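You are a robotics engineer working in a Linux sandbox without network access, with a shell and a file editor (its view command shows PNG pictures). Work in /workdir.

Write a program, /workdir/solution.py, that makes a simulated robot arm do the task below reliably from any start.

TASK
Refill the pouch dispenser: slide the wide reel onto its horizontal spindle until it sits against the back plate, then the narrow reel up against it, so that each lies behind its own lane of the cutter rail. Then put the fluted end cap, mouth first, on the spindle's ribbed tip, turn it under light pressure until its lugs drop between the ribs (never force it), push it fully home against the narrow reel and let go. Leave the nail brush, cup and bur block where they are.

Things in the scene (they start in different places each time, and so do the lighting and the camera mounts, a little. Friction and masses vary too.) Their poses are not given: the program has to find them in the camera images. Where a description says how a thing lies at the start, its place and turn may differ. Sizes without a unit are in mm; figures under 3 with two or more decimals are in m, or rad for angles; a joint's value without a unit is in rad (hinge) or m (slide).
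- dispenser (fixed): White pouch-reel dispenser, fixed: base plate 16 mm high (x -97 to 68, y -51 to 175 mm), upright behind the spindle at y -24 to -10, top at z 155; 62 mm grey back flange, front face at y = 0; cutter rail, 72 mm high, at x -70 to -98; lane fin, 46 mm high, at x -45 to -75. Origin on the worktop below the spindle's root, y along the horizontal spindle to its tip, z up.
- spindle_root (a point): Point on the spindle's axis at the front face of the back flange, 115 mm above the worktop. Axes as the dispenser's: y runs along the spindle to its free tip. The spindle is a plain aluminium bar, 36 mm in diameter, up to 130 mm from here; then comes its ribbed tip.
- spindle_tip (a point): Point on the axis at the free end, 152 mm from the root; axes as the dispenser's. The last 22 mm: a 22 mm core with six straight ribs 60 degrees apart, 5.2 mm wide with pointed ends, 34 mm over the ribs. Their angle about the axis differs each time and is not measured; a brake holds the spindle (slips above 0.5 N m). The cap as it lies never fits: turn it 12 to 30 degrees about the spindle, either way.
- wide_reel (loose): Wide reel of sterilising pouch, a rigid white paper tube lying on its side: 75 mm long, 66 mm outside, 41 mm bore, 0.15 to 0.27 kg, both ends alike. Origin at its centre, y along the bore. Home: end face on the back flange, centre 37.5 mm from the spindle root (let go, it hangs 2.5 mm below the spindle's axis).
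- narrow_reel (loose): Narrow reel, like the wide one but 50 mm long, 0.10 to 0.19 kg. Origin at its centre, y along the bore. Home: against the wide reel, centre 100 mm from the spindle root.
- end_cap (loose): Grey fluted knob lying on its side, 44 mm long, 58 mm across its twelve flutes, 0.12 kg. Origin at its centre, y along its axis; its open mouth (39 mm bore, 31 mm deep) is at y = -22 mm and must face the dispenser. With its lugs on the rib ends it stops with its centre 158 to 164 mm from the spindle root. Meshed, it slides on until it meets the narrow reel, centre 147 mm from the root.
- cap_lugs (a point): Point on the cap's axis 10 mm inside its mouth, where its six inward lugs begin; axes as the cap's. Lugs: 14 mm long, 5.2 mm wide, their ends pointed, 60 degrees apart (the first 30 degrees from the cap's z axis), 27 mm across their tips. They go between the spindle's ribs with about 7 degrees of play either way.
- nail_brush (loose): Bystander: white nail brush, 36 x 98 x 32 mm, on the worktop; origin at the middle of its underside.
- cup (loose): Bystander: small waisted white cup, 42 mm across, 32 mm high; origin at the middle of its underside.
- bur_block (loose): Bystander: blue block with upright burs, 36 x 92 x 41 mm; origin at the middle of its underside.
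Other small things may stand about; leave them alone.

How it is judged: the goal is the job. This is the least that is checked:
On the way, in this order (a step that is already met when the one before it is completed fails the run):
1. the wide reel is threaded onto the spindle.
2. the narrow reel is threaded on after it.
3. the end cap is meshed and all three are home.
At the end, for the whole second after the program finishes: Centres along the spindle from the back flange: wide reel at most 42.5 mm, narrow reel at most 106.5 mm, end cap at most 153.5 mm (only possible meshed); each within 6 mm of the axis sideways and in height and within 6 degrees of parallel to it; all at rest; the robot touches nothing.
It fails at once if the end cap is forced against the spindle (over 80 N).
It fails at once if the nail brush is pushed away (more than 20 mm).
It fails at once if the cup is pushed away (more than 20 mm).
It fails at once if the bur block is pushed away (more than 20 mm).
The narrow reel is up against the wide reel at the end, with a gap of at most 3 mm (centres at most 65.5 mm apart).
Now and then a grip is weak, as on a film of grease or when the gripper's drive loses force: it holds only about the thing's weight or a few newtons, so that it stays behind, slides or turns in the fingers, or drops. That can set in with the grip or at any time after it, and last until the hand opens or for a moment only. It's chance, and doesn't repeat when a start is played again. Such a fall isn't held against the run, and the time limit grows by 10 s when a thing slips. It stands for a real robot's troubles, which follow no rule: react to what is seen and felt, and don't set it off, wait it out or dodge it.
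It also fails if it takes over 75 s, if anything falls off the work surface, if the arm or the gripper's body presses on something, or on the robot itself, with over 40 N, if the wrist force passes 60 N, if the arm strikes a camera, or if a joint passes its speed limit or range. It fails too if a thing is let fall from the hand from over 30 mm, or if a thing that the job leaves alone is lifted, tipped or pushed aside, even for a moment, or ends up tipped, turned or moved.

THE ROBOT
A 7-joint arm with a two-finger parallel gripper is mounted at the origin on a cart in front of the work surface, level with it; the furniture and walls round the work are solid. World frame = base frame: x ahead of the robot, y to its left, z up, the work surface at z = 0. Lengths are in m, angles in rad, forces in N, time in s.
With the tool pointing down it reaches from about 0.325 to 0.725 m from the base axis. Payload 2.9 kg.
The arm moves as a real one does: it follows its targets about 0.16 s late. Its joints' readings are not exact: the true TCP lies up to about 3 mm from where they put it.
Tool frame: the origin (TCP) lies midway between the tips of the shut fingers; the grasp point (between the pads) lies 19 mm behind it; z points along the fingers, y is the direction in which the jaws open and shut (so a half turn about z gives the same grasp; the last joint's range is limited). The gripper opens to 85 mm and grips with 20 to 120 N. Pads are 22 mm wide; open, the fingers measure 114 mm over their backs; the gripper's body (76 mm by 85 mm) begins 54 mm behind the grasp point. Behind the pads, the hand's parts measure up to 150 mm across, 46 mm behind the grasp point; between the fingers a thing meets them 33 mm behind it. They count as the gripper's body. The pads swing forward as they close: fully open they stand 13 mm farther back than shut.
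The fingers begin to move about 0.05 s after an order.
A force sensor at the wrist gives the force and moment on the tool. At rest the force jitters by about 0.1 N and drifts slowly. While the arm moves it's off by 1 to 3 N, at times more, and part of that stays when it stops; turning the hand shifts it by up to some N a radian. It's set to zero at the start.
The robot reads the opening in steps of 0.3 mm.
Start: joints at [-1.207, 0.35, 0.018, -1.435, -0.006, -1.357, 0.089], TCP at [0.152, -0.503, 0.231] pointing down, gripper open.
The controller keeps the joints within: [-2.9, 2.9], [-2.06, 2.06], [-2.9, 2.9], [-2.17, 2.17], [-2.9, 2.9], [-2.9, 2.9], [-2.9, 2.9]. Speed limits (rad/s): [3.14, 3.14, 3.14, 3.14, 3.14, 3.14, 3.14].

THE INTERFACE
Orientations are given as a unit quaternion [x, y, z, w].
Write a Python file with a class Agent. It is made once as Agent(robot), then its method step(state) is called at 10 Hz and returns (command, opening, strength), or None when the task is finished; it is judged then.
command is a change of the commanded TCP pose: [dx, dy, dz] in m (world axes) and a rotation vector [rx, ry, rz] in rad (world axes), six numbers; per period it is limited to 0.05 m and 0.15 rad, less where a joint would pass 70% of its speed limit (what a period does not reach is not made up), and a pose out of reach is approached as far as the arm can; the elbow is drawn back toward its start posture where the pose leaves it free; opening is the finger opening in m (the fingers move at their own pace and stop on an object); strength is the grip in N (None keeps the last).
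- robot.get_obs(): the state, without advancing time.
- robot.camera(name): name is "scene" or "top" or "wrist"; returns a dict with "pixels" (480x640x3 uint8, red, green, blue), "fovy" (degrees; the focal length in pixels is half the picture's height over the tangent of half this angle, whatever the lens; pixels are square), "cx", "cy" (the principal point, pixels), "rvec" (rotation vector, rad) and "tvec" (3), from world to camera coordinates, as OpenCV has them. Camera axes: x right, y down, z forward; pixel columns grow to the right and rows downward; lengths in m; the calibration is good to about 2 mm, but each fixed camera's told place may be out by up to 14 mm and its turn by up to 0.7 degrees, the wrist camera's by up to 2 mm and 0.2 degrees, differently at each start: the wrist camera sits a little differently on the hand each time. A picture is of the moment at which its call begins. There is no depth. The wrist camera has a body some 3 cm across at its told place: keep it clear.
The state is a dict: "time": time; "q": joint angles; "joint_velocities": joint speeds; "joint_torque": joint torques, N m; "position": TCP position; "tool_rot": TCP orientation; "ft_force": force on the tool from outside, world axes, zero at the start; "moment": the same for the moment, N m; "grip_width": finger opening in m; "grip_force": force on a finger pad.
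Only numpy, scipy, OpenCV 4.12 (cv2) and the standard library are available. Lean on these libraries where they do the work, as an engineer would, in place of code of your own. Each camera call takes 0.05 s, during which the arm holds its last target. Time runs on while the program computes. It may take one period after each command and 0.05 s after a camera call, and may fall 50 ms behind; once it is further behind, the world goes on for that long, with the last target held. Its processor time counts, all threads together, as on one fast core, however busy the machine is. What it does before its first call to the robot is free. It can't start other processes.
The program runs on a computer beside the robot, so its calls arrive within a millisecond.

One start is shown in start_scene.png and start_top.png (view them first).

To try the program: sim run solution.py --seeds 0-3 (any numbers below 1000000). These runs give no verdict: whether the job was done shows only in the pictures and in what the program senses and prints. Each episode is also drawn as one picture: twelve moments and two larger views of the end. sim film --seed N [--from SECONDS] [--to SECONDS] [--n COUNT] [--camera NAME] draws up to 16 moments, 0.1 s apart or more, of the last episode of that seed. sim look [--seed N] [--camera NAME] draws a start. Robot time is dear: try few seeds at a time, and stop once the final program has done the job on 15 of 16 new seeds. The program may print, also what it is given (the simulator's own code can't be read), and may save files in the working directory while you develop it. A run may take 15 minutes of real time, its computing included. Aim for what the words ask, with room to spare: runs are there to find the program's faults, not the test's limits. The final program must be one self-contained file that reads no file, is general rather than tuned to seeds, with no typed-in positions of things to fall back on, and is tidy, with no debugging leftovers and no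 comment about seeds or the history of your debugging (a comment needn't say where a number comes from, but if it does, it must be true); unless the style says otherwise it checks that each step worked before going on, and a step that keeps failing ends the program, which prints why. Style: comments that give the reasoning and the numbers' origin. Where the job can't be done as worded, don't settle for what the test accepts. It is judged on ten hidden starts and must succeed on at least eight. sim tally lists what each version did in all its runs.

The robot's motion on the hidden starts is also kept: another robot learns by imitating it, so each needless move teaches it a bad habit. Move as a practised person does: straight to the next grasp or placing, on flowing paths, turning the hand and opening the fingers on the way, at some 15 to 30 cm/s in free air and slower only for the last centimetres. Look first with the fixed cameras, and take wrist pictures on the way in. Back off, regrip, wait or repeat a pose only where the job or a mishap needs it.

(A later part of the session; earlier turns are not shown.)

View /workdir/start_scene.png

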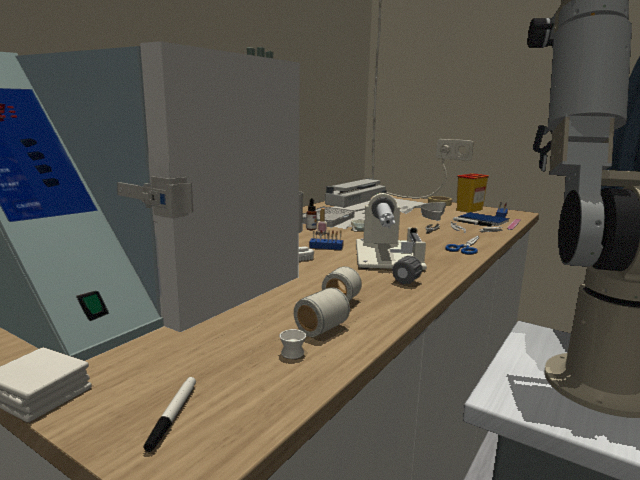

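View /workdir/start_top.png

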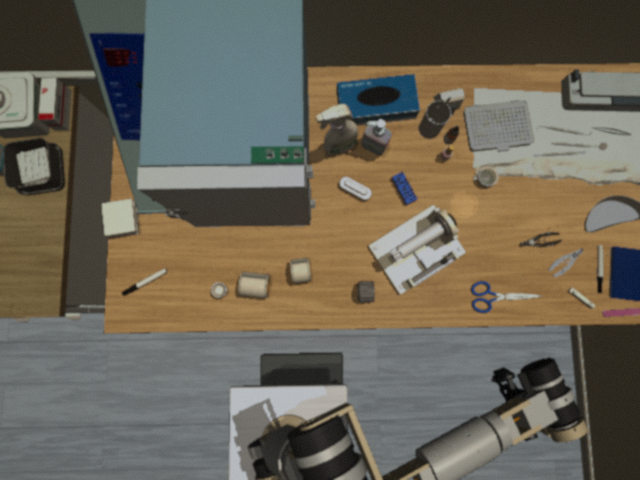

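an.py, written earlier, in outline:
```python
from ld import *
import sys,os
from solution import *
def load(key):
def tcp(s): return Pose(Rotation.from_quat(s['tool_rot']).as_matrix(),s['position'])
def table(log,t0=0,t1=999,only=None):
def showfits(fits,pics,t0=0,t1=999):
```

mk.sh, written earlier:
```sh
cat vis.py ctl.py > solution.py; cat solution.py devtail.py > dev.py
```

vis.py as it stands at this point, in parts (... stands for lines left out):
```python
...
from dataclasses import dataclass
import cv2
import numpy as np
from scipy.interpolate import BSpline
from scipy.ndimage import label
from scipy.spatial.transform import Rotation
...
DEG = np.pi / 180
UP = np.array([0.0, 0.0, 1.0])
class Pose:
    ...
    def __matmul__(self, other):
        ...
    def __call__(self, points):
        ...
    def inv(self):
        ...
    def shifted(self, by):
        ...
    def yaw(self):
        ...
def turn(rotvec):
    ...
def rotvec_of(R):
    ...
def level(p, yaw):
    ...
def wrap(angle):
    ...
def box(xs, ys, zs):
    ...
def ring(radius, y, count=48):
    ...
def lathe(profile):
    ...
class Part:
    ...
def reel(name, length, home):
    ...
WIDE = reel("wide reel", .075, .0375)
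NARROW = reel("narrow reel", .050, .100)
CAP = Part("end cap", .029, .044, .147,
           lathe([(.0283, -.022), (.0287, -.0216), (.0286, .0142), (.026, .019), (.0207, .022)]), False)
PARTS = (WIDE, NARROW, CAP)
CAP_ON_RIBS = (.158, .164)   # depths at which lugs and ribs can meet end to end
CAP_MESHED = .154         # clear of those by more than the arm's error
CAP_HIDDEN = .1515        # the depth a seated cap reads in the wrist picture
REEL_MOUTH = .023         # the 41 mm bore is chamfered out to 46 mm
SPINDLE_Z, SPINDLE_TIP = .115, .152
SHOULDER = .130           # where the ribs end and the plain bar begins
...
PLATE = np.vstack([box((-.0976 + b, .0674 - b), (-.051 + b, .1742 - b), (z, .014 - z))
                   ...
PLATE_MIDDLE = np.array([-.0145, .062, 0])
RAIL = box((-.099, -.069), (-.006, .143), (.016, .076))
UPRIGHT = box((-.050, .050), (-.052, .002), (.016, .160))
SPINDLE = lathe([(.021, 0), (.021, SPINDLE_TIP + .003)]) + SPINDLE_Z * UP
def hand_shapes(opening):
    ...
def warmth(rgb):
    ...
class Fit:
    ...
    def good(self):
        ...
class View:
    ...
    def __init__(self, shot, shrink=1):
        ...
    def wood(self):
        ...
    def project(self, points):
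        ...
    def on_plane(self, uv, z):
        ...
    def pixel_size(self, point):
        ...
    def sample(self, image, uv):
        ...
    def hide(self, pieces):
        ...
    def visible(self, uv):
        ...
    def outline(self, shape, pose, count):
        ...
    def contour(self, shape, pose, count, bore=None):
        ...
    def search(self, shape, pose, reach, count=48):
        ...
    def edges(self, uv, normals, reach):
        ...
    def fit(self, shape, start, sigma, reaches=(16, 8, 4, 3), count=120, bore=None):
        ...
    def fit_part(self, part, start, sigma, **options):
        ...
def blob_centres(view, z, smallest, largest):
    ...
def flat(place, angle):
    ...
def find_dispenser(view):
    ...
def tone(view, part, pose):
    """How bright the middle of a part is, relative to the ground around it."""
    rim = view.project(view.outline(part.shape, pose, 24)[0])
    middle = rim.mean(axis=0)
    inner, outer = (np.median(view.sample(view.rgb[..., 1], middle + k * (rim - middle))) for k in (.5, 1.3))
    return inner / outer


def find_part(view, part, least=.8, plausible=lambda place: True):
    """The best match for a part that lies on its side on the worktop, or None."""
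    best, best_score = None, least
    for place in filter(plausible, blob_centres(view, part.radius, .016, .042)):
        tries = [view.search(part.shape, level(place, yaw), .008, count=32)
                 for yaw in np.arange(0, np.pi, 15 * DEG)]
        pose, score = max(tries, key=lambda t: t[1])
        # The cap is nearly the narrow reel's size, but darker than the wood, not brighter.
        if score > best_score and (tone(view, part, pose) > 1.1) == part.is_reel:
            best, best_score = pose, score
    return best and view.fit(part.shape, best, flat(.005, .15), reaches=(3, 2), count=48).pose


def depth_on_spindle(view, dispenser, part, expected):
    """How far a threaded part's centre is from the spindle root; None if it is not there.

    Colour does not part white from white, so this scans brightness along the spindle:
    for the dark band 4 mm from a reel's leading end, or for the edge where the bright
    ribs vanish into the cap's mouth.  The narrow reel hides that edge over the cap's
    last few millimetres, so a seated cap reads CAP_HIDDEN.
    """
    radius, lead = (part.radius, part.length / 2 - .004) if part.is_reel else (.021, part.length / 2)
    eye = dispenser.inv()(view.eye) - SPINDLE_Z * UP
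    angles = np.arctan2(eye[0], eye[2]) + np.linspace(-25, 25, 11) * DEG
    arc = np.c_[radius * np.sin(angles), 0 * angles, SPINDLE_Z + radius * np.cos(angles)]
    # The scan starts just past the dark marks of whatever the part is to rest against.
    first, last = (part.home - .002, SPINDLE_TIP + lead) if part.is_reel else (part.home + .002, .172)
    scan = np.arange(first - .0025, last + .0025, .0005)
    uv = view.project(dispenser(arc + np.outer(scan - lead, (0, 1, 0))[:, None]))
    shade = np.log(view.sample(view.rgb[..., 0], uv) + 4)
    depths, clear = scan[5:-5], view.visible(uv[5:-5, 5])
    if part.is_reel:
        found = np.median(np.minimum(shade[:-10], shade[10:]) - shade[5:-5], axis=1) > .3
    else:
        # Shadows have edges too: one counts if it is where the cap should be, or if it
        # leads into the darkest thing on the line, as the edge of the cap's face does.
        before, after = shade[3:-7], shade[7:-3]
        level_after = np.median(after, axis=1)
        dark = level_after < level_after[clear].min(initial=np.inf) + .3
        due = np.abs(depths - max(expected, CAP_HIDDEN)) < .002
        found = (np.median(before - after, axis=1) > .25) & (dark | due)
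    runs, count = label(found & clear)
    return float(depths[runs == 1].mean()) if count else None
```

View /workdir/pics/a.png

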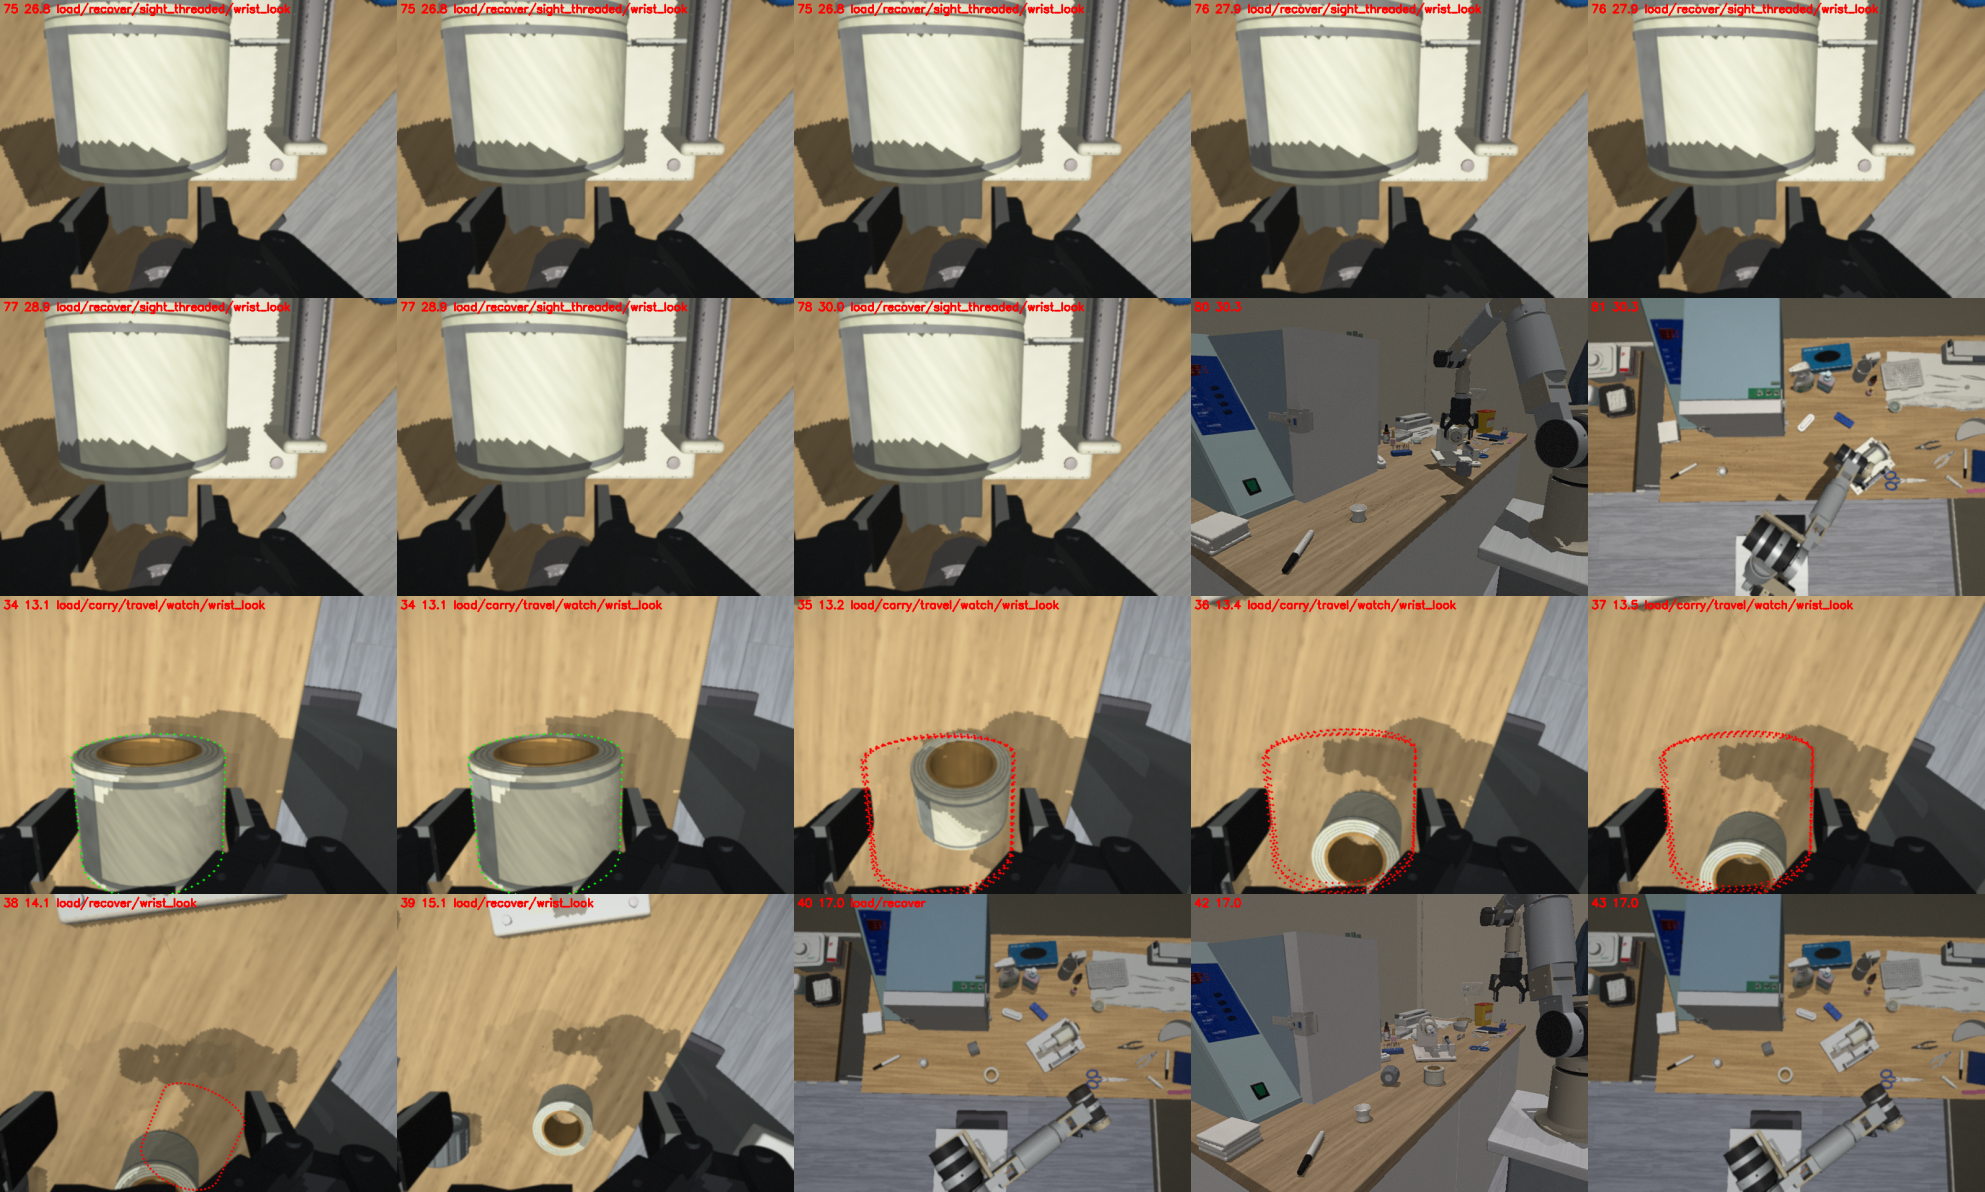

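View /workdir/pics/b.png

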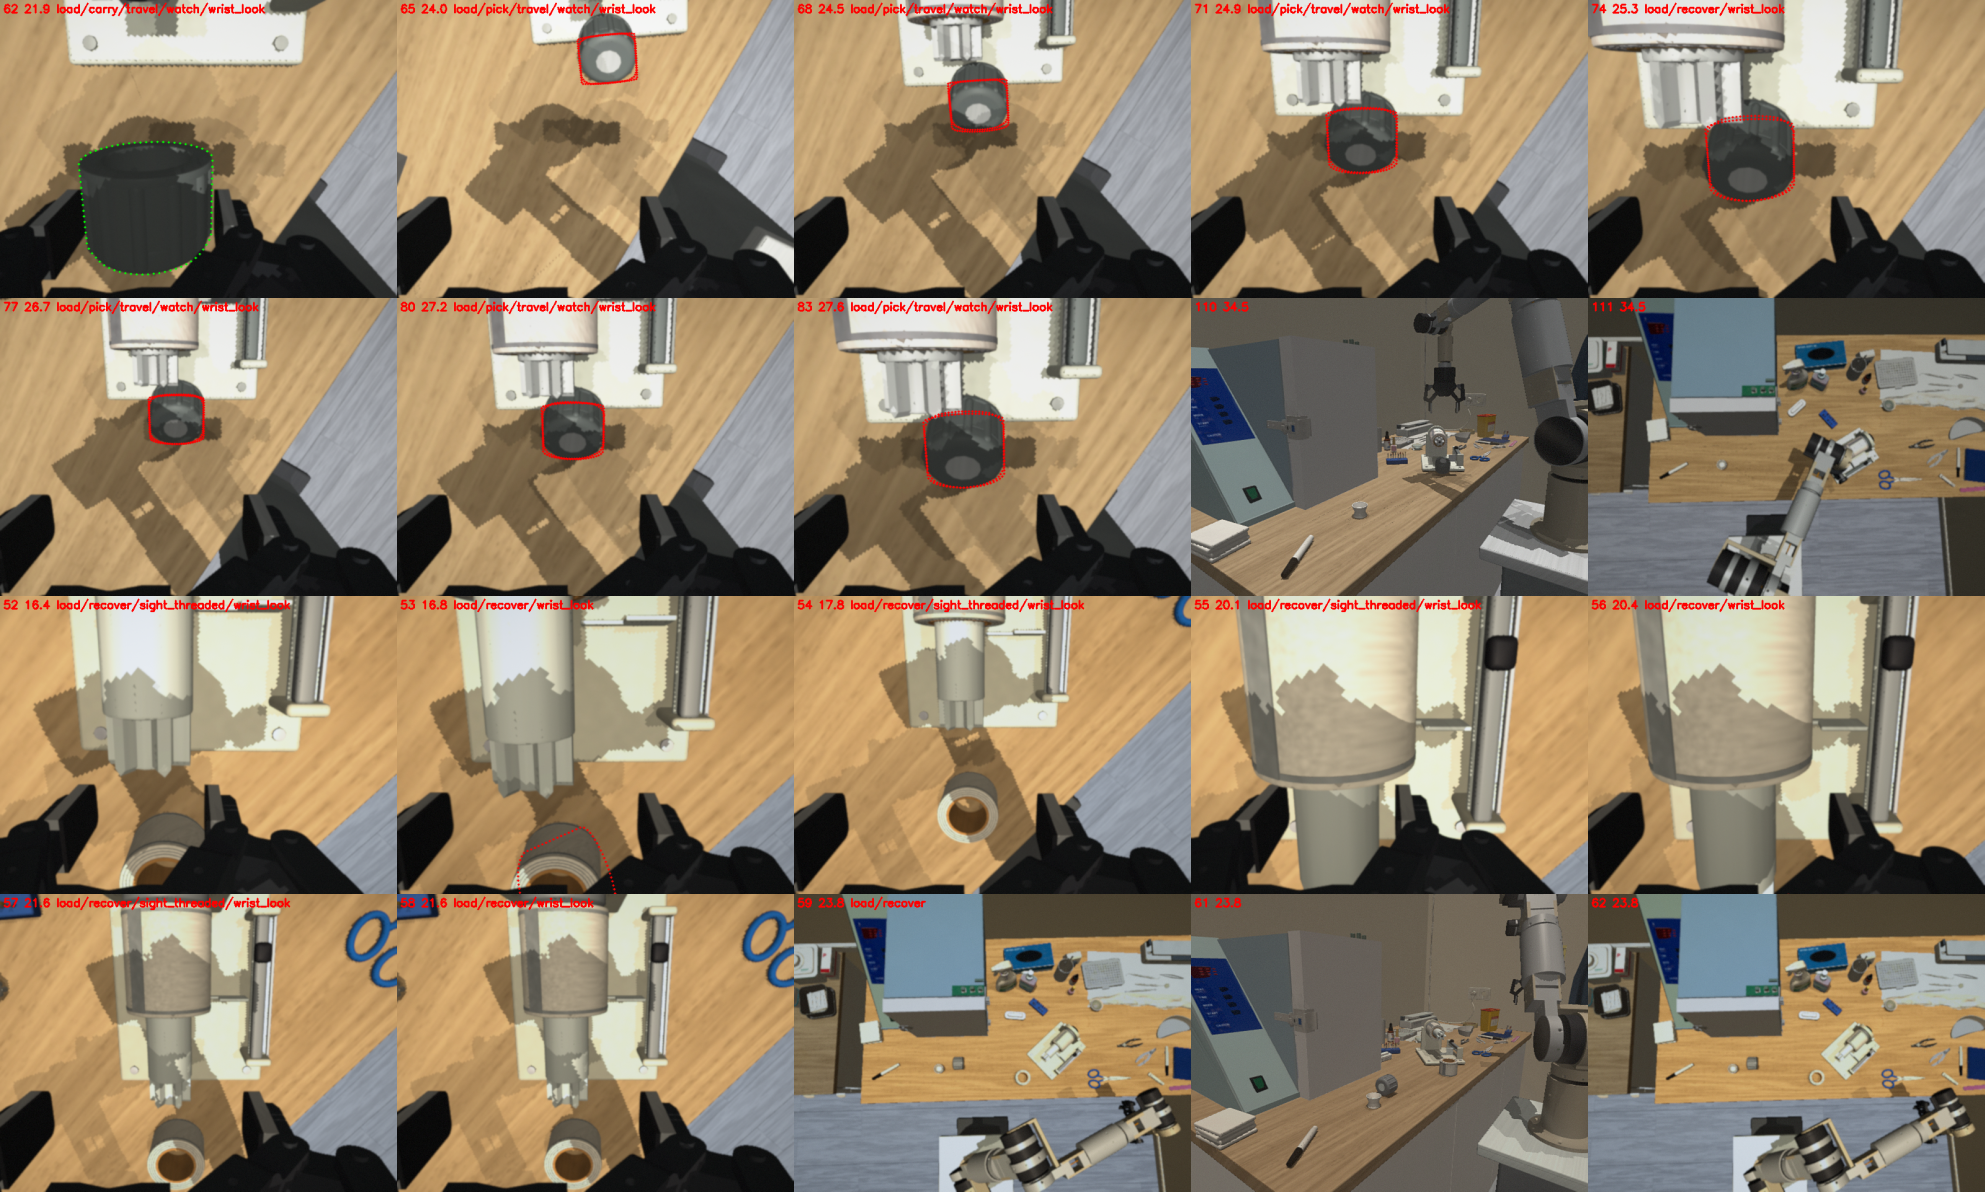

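```bash
cd /workdir; python3 - <<'E'
s=open('vis.py').read()
i=s.index("def find_part");j=s.index("def depth_on_spindle")
s=s[:i]+'''def resting(part, place, yaw, slope=0.0):
    """The part touching the worktop under `place`, its +y end raised by `slope`."""
    R = turn(yaw * UP) @ turn((slope, 0, 0))
    return Pose(R, np.r_[place[:2], -(part.shape @ R[2]).min()])


def matches(view, part, places, attitudes, reach):
    """(score, pose) for each place and attitude at which the part's tone fits, best first."""
    found = [view.search(part.shape, resting(part, place, *attitude), reach, count=32)[::-1]
             for place in places for attitude in attitudes]
    found.sort(key=lambda match: -match[0])
    # The cap is nearly the narrow reel's size, but darker than the wood, not brighter.
    return [(score, pose) for score, pose in found[:24] if (tone(view, part, pose) > 1.1) == part.is_reel]


def find_part(view, part):
    """The part as it lies on its side at the start, or None."""
    attitudes = [(yaw,) for yaw in np.arange(0, np.pi, 15 * DEG)]
    found = matches(view, part, blob_centres(view, part.radius, .016, .042), attitudes, .008)
    if not found or found[0][0] < .8:
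        return None
    return view.fit(part.shape, found[0][1], flat(.005, .15), reaches=(3, 2), count=48).pose


def fallen_matches(view, part, room):
    """Likely poses of a part that fell: on its side, on an end, or propped on something.

    room: the distance from a place to the nearest other thing.
    """
    found = []
    for place in blob_centres(view, part.radius, .014, .045):
        if room(place) < .004:
            continue
        # Propped on the 14 mm high base plate, a part slopes by about 18 degrees.
        slopes = (0, 90, 18, 72) if room(place) < .05 else (0, 90)
        slopes += () if part.is_reel else tuple(-s for s in slopes if s)
        attitudes = [(yaw * DEG, slope * DEG) for slope in slopes
                     for yaw in range(0, 360, {0: 15, 18: 30, 72: 60, 90: 360}[abs(slope)])]
        found += matches(view, part, [place], attitudes, .02)
    return [pose for score, pose in sorted(found, key=lambda match: -match[0]) if score > .55]


'''+s[j:]
s=s.replace('''        found = np.median(np.minimum(shade[:-10], shade[10:]) - shade[5:-5], axis=1) > .3
''','''        found = np.median(np.minimum(shade[:-10], shade[10:]) - shade[5:-5], axis=1) > .3
''')
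open('vis.py','w').write(s)
E
sh mk.sh; cat > t10.py <<'E'
from an import *
import time
o=[]
for k,part,ids in((1763872,NARROW,(39,40)),(1743537,CAP,(64,75,86)),(1797856,NARROW,(54,58,59)),(1784942,WIDE,None)):
    log,fits,pics=load(k)
    if ids is None: ids=[i for i,p in enumerate(pics) if p['phase'].endswith(('recover/wrist_look','recover'))][1:]
    v0=View(pics[0]['shot']);D0=find_dispenser(v0);first={p:find_part(v0,p) for p in PARTS}
    taken=(v0.warm<v0.wood-.25).astype(np.uint8)
    for p in PARTS[:PARTS.index(part)+1]: cv2.fillConvexPoly(taken,cv2.convexHull(v0.project(first[p](p.shape*1.3)).astype(np.int32)),0)
    dist=cv2.distanceTransform(1-taken,cv2.DIST_L2,5)*v0.pixel_size(D0.p)
    for i in ids:
        P=pics[i];D=Pose(*P['D']);err=(D(PLATE_MIDDLE)-D0(PLATE_MIDDLE))*(1,1,0);top=P['name']=='top';t=time.time()
        room=lambda p:v0.sample(dist,v0.project(np.array([p-(0 if top else err)])))[0]
        vs=[View(P['shot'],1 if top else 3),View(P['shot'])]
        for v in vs:
            if not top: v.hide(tcp(P['state'])(q) for q in hand_shapes(P['state']['grip_width']))
            v.hide((D0 if top else D)(q) for q in(PLATE,RAIL,UPRIGHT,SPINDLE))
        m=fallen_matches(vs[0],part,room)
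        F=[vs[1].fit_part(part,p,(.005,.005,.005,.1,.1,.1) ) for p in m[:6]]
        print(k,i,'wood %.2f'%vs[0].wood,len(m),round(time.time()-t,2),[(round(f.support,2),round(np.degrees(np.arcsin(p.R[2,1]))),round(np.degrees(np.arcsin(f.pose.R[2,1]))),(D.inv()(f.pose.p)*1000).round().tolist()) for f,p in zip(F,m)])
        im=P['shot']['pixels'].copy()
        if F:
            f=max(F,key=lambda f:f.support)
            for u in vs[1].project(vs[1].outline(part.shape,f.pose,60)[0]): cv2.circle(im,tuple(u.round().astype(int)),1,(0,255,0),-1)
        o.append(im)
save('a',grid(o,4))
E
python3 t10.py
```

View /workdir/pics/a.png

```text
1763872 39 wood 0.49 0 0.02 []
1763872 40 wood 0.54 0 0.05 []
1743537 64 wood 0.51 24 0.05 [(0.68, 18, 22, [-9.0, 194.0, 37.0]), (0.57, 0, -2, [-10.0, 198.0, 34.0]), (0.62, -18, -18, [-9.0, 194.0, 34.0]), (0.83, -72, -82, [-11.0, 194.0, 29.0]), (0.62, 18, 22, [-12.0, 190.0, 36.0]), (0.83, 72, 78, [-10.0, 193.0, 30.0])]
1743537 75 wood 0.51 24 0.05 [(0.82, -72, -73, [-7.0, 194.0, 30.0]), (0.65, 0, -3, [-9.0, 194.0, 30.0]), (0.82, -18, -20, [-9.0, 191.0, 33.0]), (0.62, 18, 26, [-9.0, 194.0, 34.0]), (0.57, 18, 21, [-6.0, 190.0, 37.0]), (0.82, 72, 72, [-8.0, 193.0, 32.0])]
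1743537 86 wood 0.51 24 0.05 [(0.8, -72, -72, [-7.0, 194.0, 30.0]), (0.78, -18, -20, [-9.0, 190.0, 33.0]), (0.58, 18, 20, [-6.0, 190.0, 37.0]), (0.96, 72, 73, [-9.0, 189.0, 35.0]), (0.79, -72, -75, [-10.0, 194.0, 28.0]), (0.55, 18, 15, [-11.0, 190.0, 35.0])]
1797856 54 wood 0.65 0 0.02 []
1797856 58 wood 0.65 0 0.01 []
1797856 59 wood 0.73 0 0.04 []
1784942 31 wood 0.47 1 0.02 [(0.24, 90, 87, [169.0, 466.0, 37.0])]
1784942 32 wood 0.56 21 0.08 [(0.61, 0, 8, [173.0, 473.0, 33.0]), (0.6, 0, -8, [173.0, 473.0, 33.0]), (0.73, 0, 2, [172.0, 468.0, 33.0]), (0.73, 0, -2, [172.0, 468.0, 33.0]), (0.68, 0, -8, [177.0, 470.0, 33.0]), (0.67, 0, 8, [177.0, 470.0, 33.0])]
```

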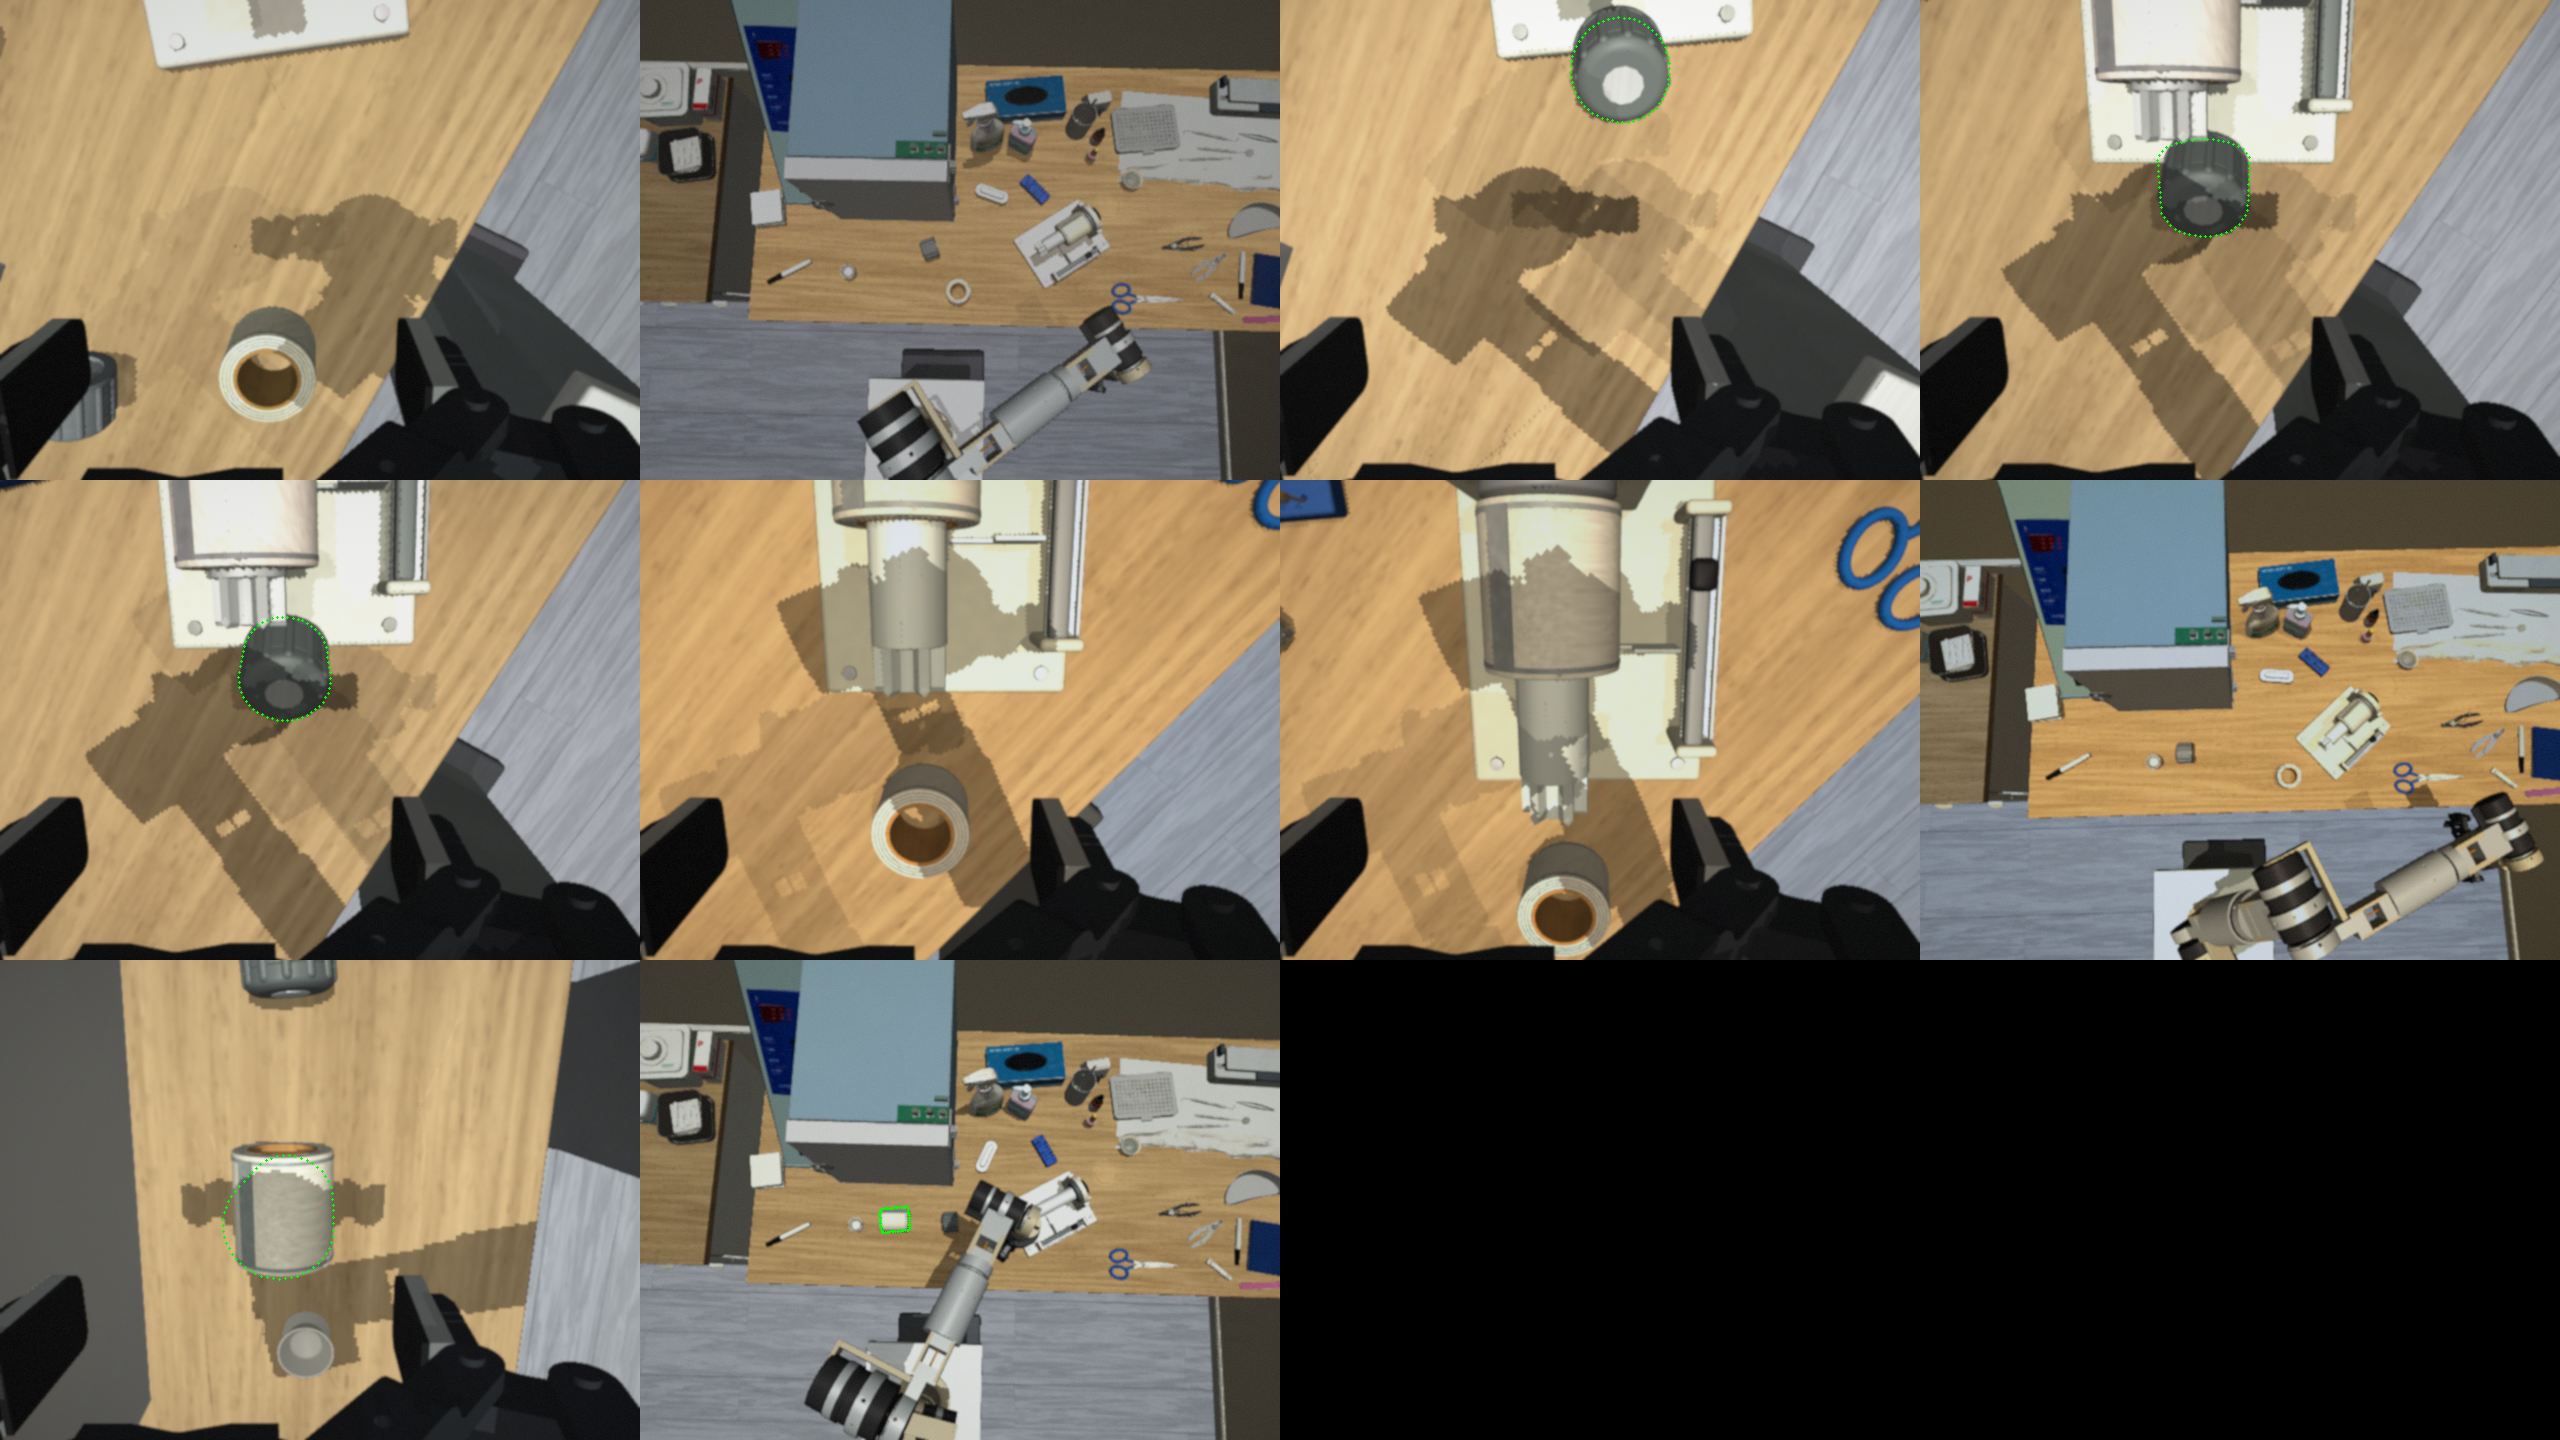

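```bash
cd /workdir; python3 - <<'E'
s=open('vis.py').read()
i=s.index("def matches");j=s.index("def depth_on_spindle")
s=s[:i]+'''def matches(view, part, place, attitudes, reach):
    """(pose, score) of the part near `place` in each (yaw, slope), best first."""
    found = [view.search(part.shape, resting(part, place, *attitude), reach, count=32)
             for attitude in attitudes]
    return sorted(found, key=lambda match: -match[1])


def find_part(view, part):
    """The part as it lies on its side at the start, or None."""
    attitudes = [(yaw, 0) for yaw in np.arange(0, np.pi, 15 * DEG)]
    best, best_score = None, .8
    for place in blob_centres(view, part.radius, .016, .042):
        pose, score = matches(view, part, place, attitudes, .008)[0]
        # The cap is nearly the narrow reel's size, but darker than the wood, not brighter.
        if score > best_score and (tone(view, part, pose) > 1.1) == part.is_reel:
            best, best_score = pose, score
    return best and view.fit(part.shape, best, flat(.005, .15), reaches=(3, 2), count=48).pose


def find_fallen(view, part, dispenser, room):
    """A part that fell, and may now lie, stand on an end or be propped up; or None.

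    room: the distance from a place on the worktop to the nearest other thing.
    """
    view.hide(dispenser(piece) for piece in (RAIL, UPRIGHT, SPINDLE))
    without_plate = view.hidden.copy()
    view.hide([dispenser(PLATE)])
    places = [place for place in blob_centres(view, part.radius, .012, .045) if room(place) > .004]
    if not part.is_reel:
        # The dark cap does show against the white plate once brightness counts too.
        view.hidden, view.warm = without_plate, view.warm + .5 * np.log(view.rgb[..., 0] + 4)
    best, best_support = None, .55
    for place in places:
        propped = room(place) < .04
        for slope, stride in [(0, 15), (90, 360)] + [(20, 30), (60, 45)] * int(propped):
            for sign in (1,) if part.is_reel or slope == 0 else (1, -1):
                attitudes = [(yaw * DEG, sign * slope * DEG) for yaw in range(0, 360, stride)]
                start, score = matches(view, part, place, attitudes, .02)[0]
                tilt = .1 if slope in (20, 60) else 1e-4
                fit = view.fit_part(part, start, (.005, .005, .003, tilt, 1e-4, .1), reaches=(6, 4, 2))
                # A propped pose has more freedom to fit, so it has to do clearly better.
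                support = (fit.support + score) / 2 - .05 * (slope in (20, 60))
                if support > best_support:
                    best, best_support = fit.pose, support
    return best


'''+s[j:]
open('vis.py','w').write(s)
s=open('t10.py').read()
i=s.index("        vs=");
s=s[:i]+'''        v=View(P['shot'],1 if top else 2)
        if not top: v.hide(tcp(P['state'])(q) for q in hand_shapes(P['state']['grip_width']))
        p=find_fallen(v,part,D0 if top else D,room)
        print(k,i,round(time.time()-t,2),p and ((D.inv()(p.p)*1000).round(),(D.R.T@p.R[:,1]).round(2)))
        im=P['shot']['pixels'].copy();v=View(P['shot'])
        if p:
            for u in v.project(v.outline(part.shape,p,60)[0]): cv2.circle(im,tuple(u.round().astype(int)),1,(0,255,0),-1)
        o.append(im)
save('a',grid(o,4))
'''
open('t10.py','w').write(s)
E
sh mk.sh; python3 t10.py
```

View /workdir/pics/a.png

```text
1763872 39 0.02 (array([ 26., 386.,  26.]), array([ 0., -0.,  1.]))
1763872 40 0.04 (array([ 19., 380.,  27.]), array([ 0.01, -0.01,  1.  ]))
1743537 64 0.06 (array([ -9., 191.,  37.]), array([0.02, 0.5 , 0.87]))
1743537 75 0.06 (array([ -9., 186.,  32.]), array([ 0.04, -0.47, -0.88]))
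1743537 86 0.06 (array([ -9., 186.,  31.]), array([ 0.04, -0.48, -0.88]))
1797856 54 0.02 (array([  3., 264.,  27.]), array([-0.01,  0.01,  1.  ]))
1797856 58 0.02 (array([  3., 260.,  33.]), array([-0.04,  0.04,  1.  ]))
1797856 59 0.05 (array([ -6., 257.,  27.]), array([-0.03,  0.03,  1.  ]))
1784942 31 0.02 (array([168., 463.,  34.]), array([ 0.46,  0.89, -0.  ]))
1784942 32 0.09 (array([171., 470.,  34.]), array([ 0.47,  0.88, -0.  ]))
```

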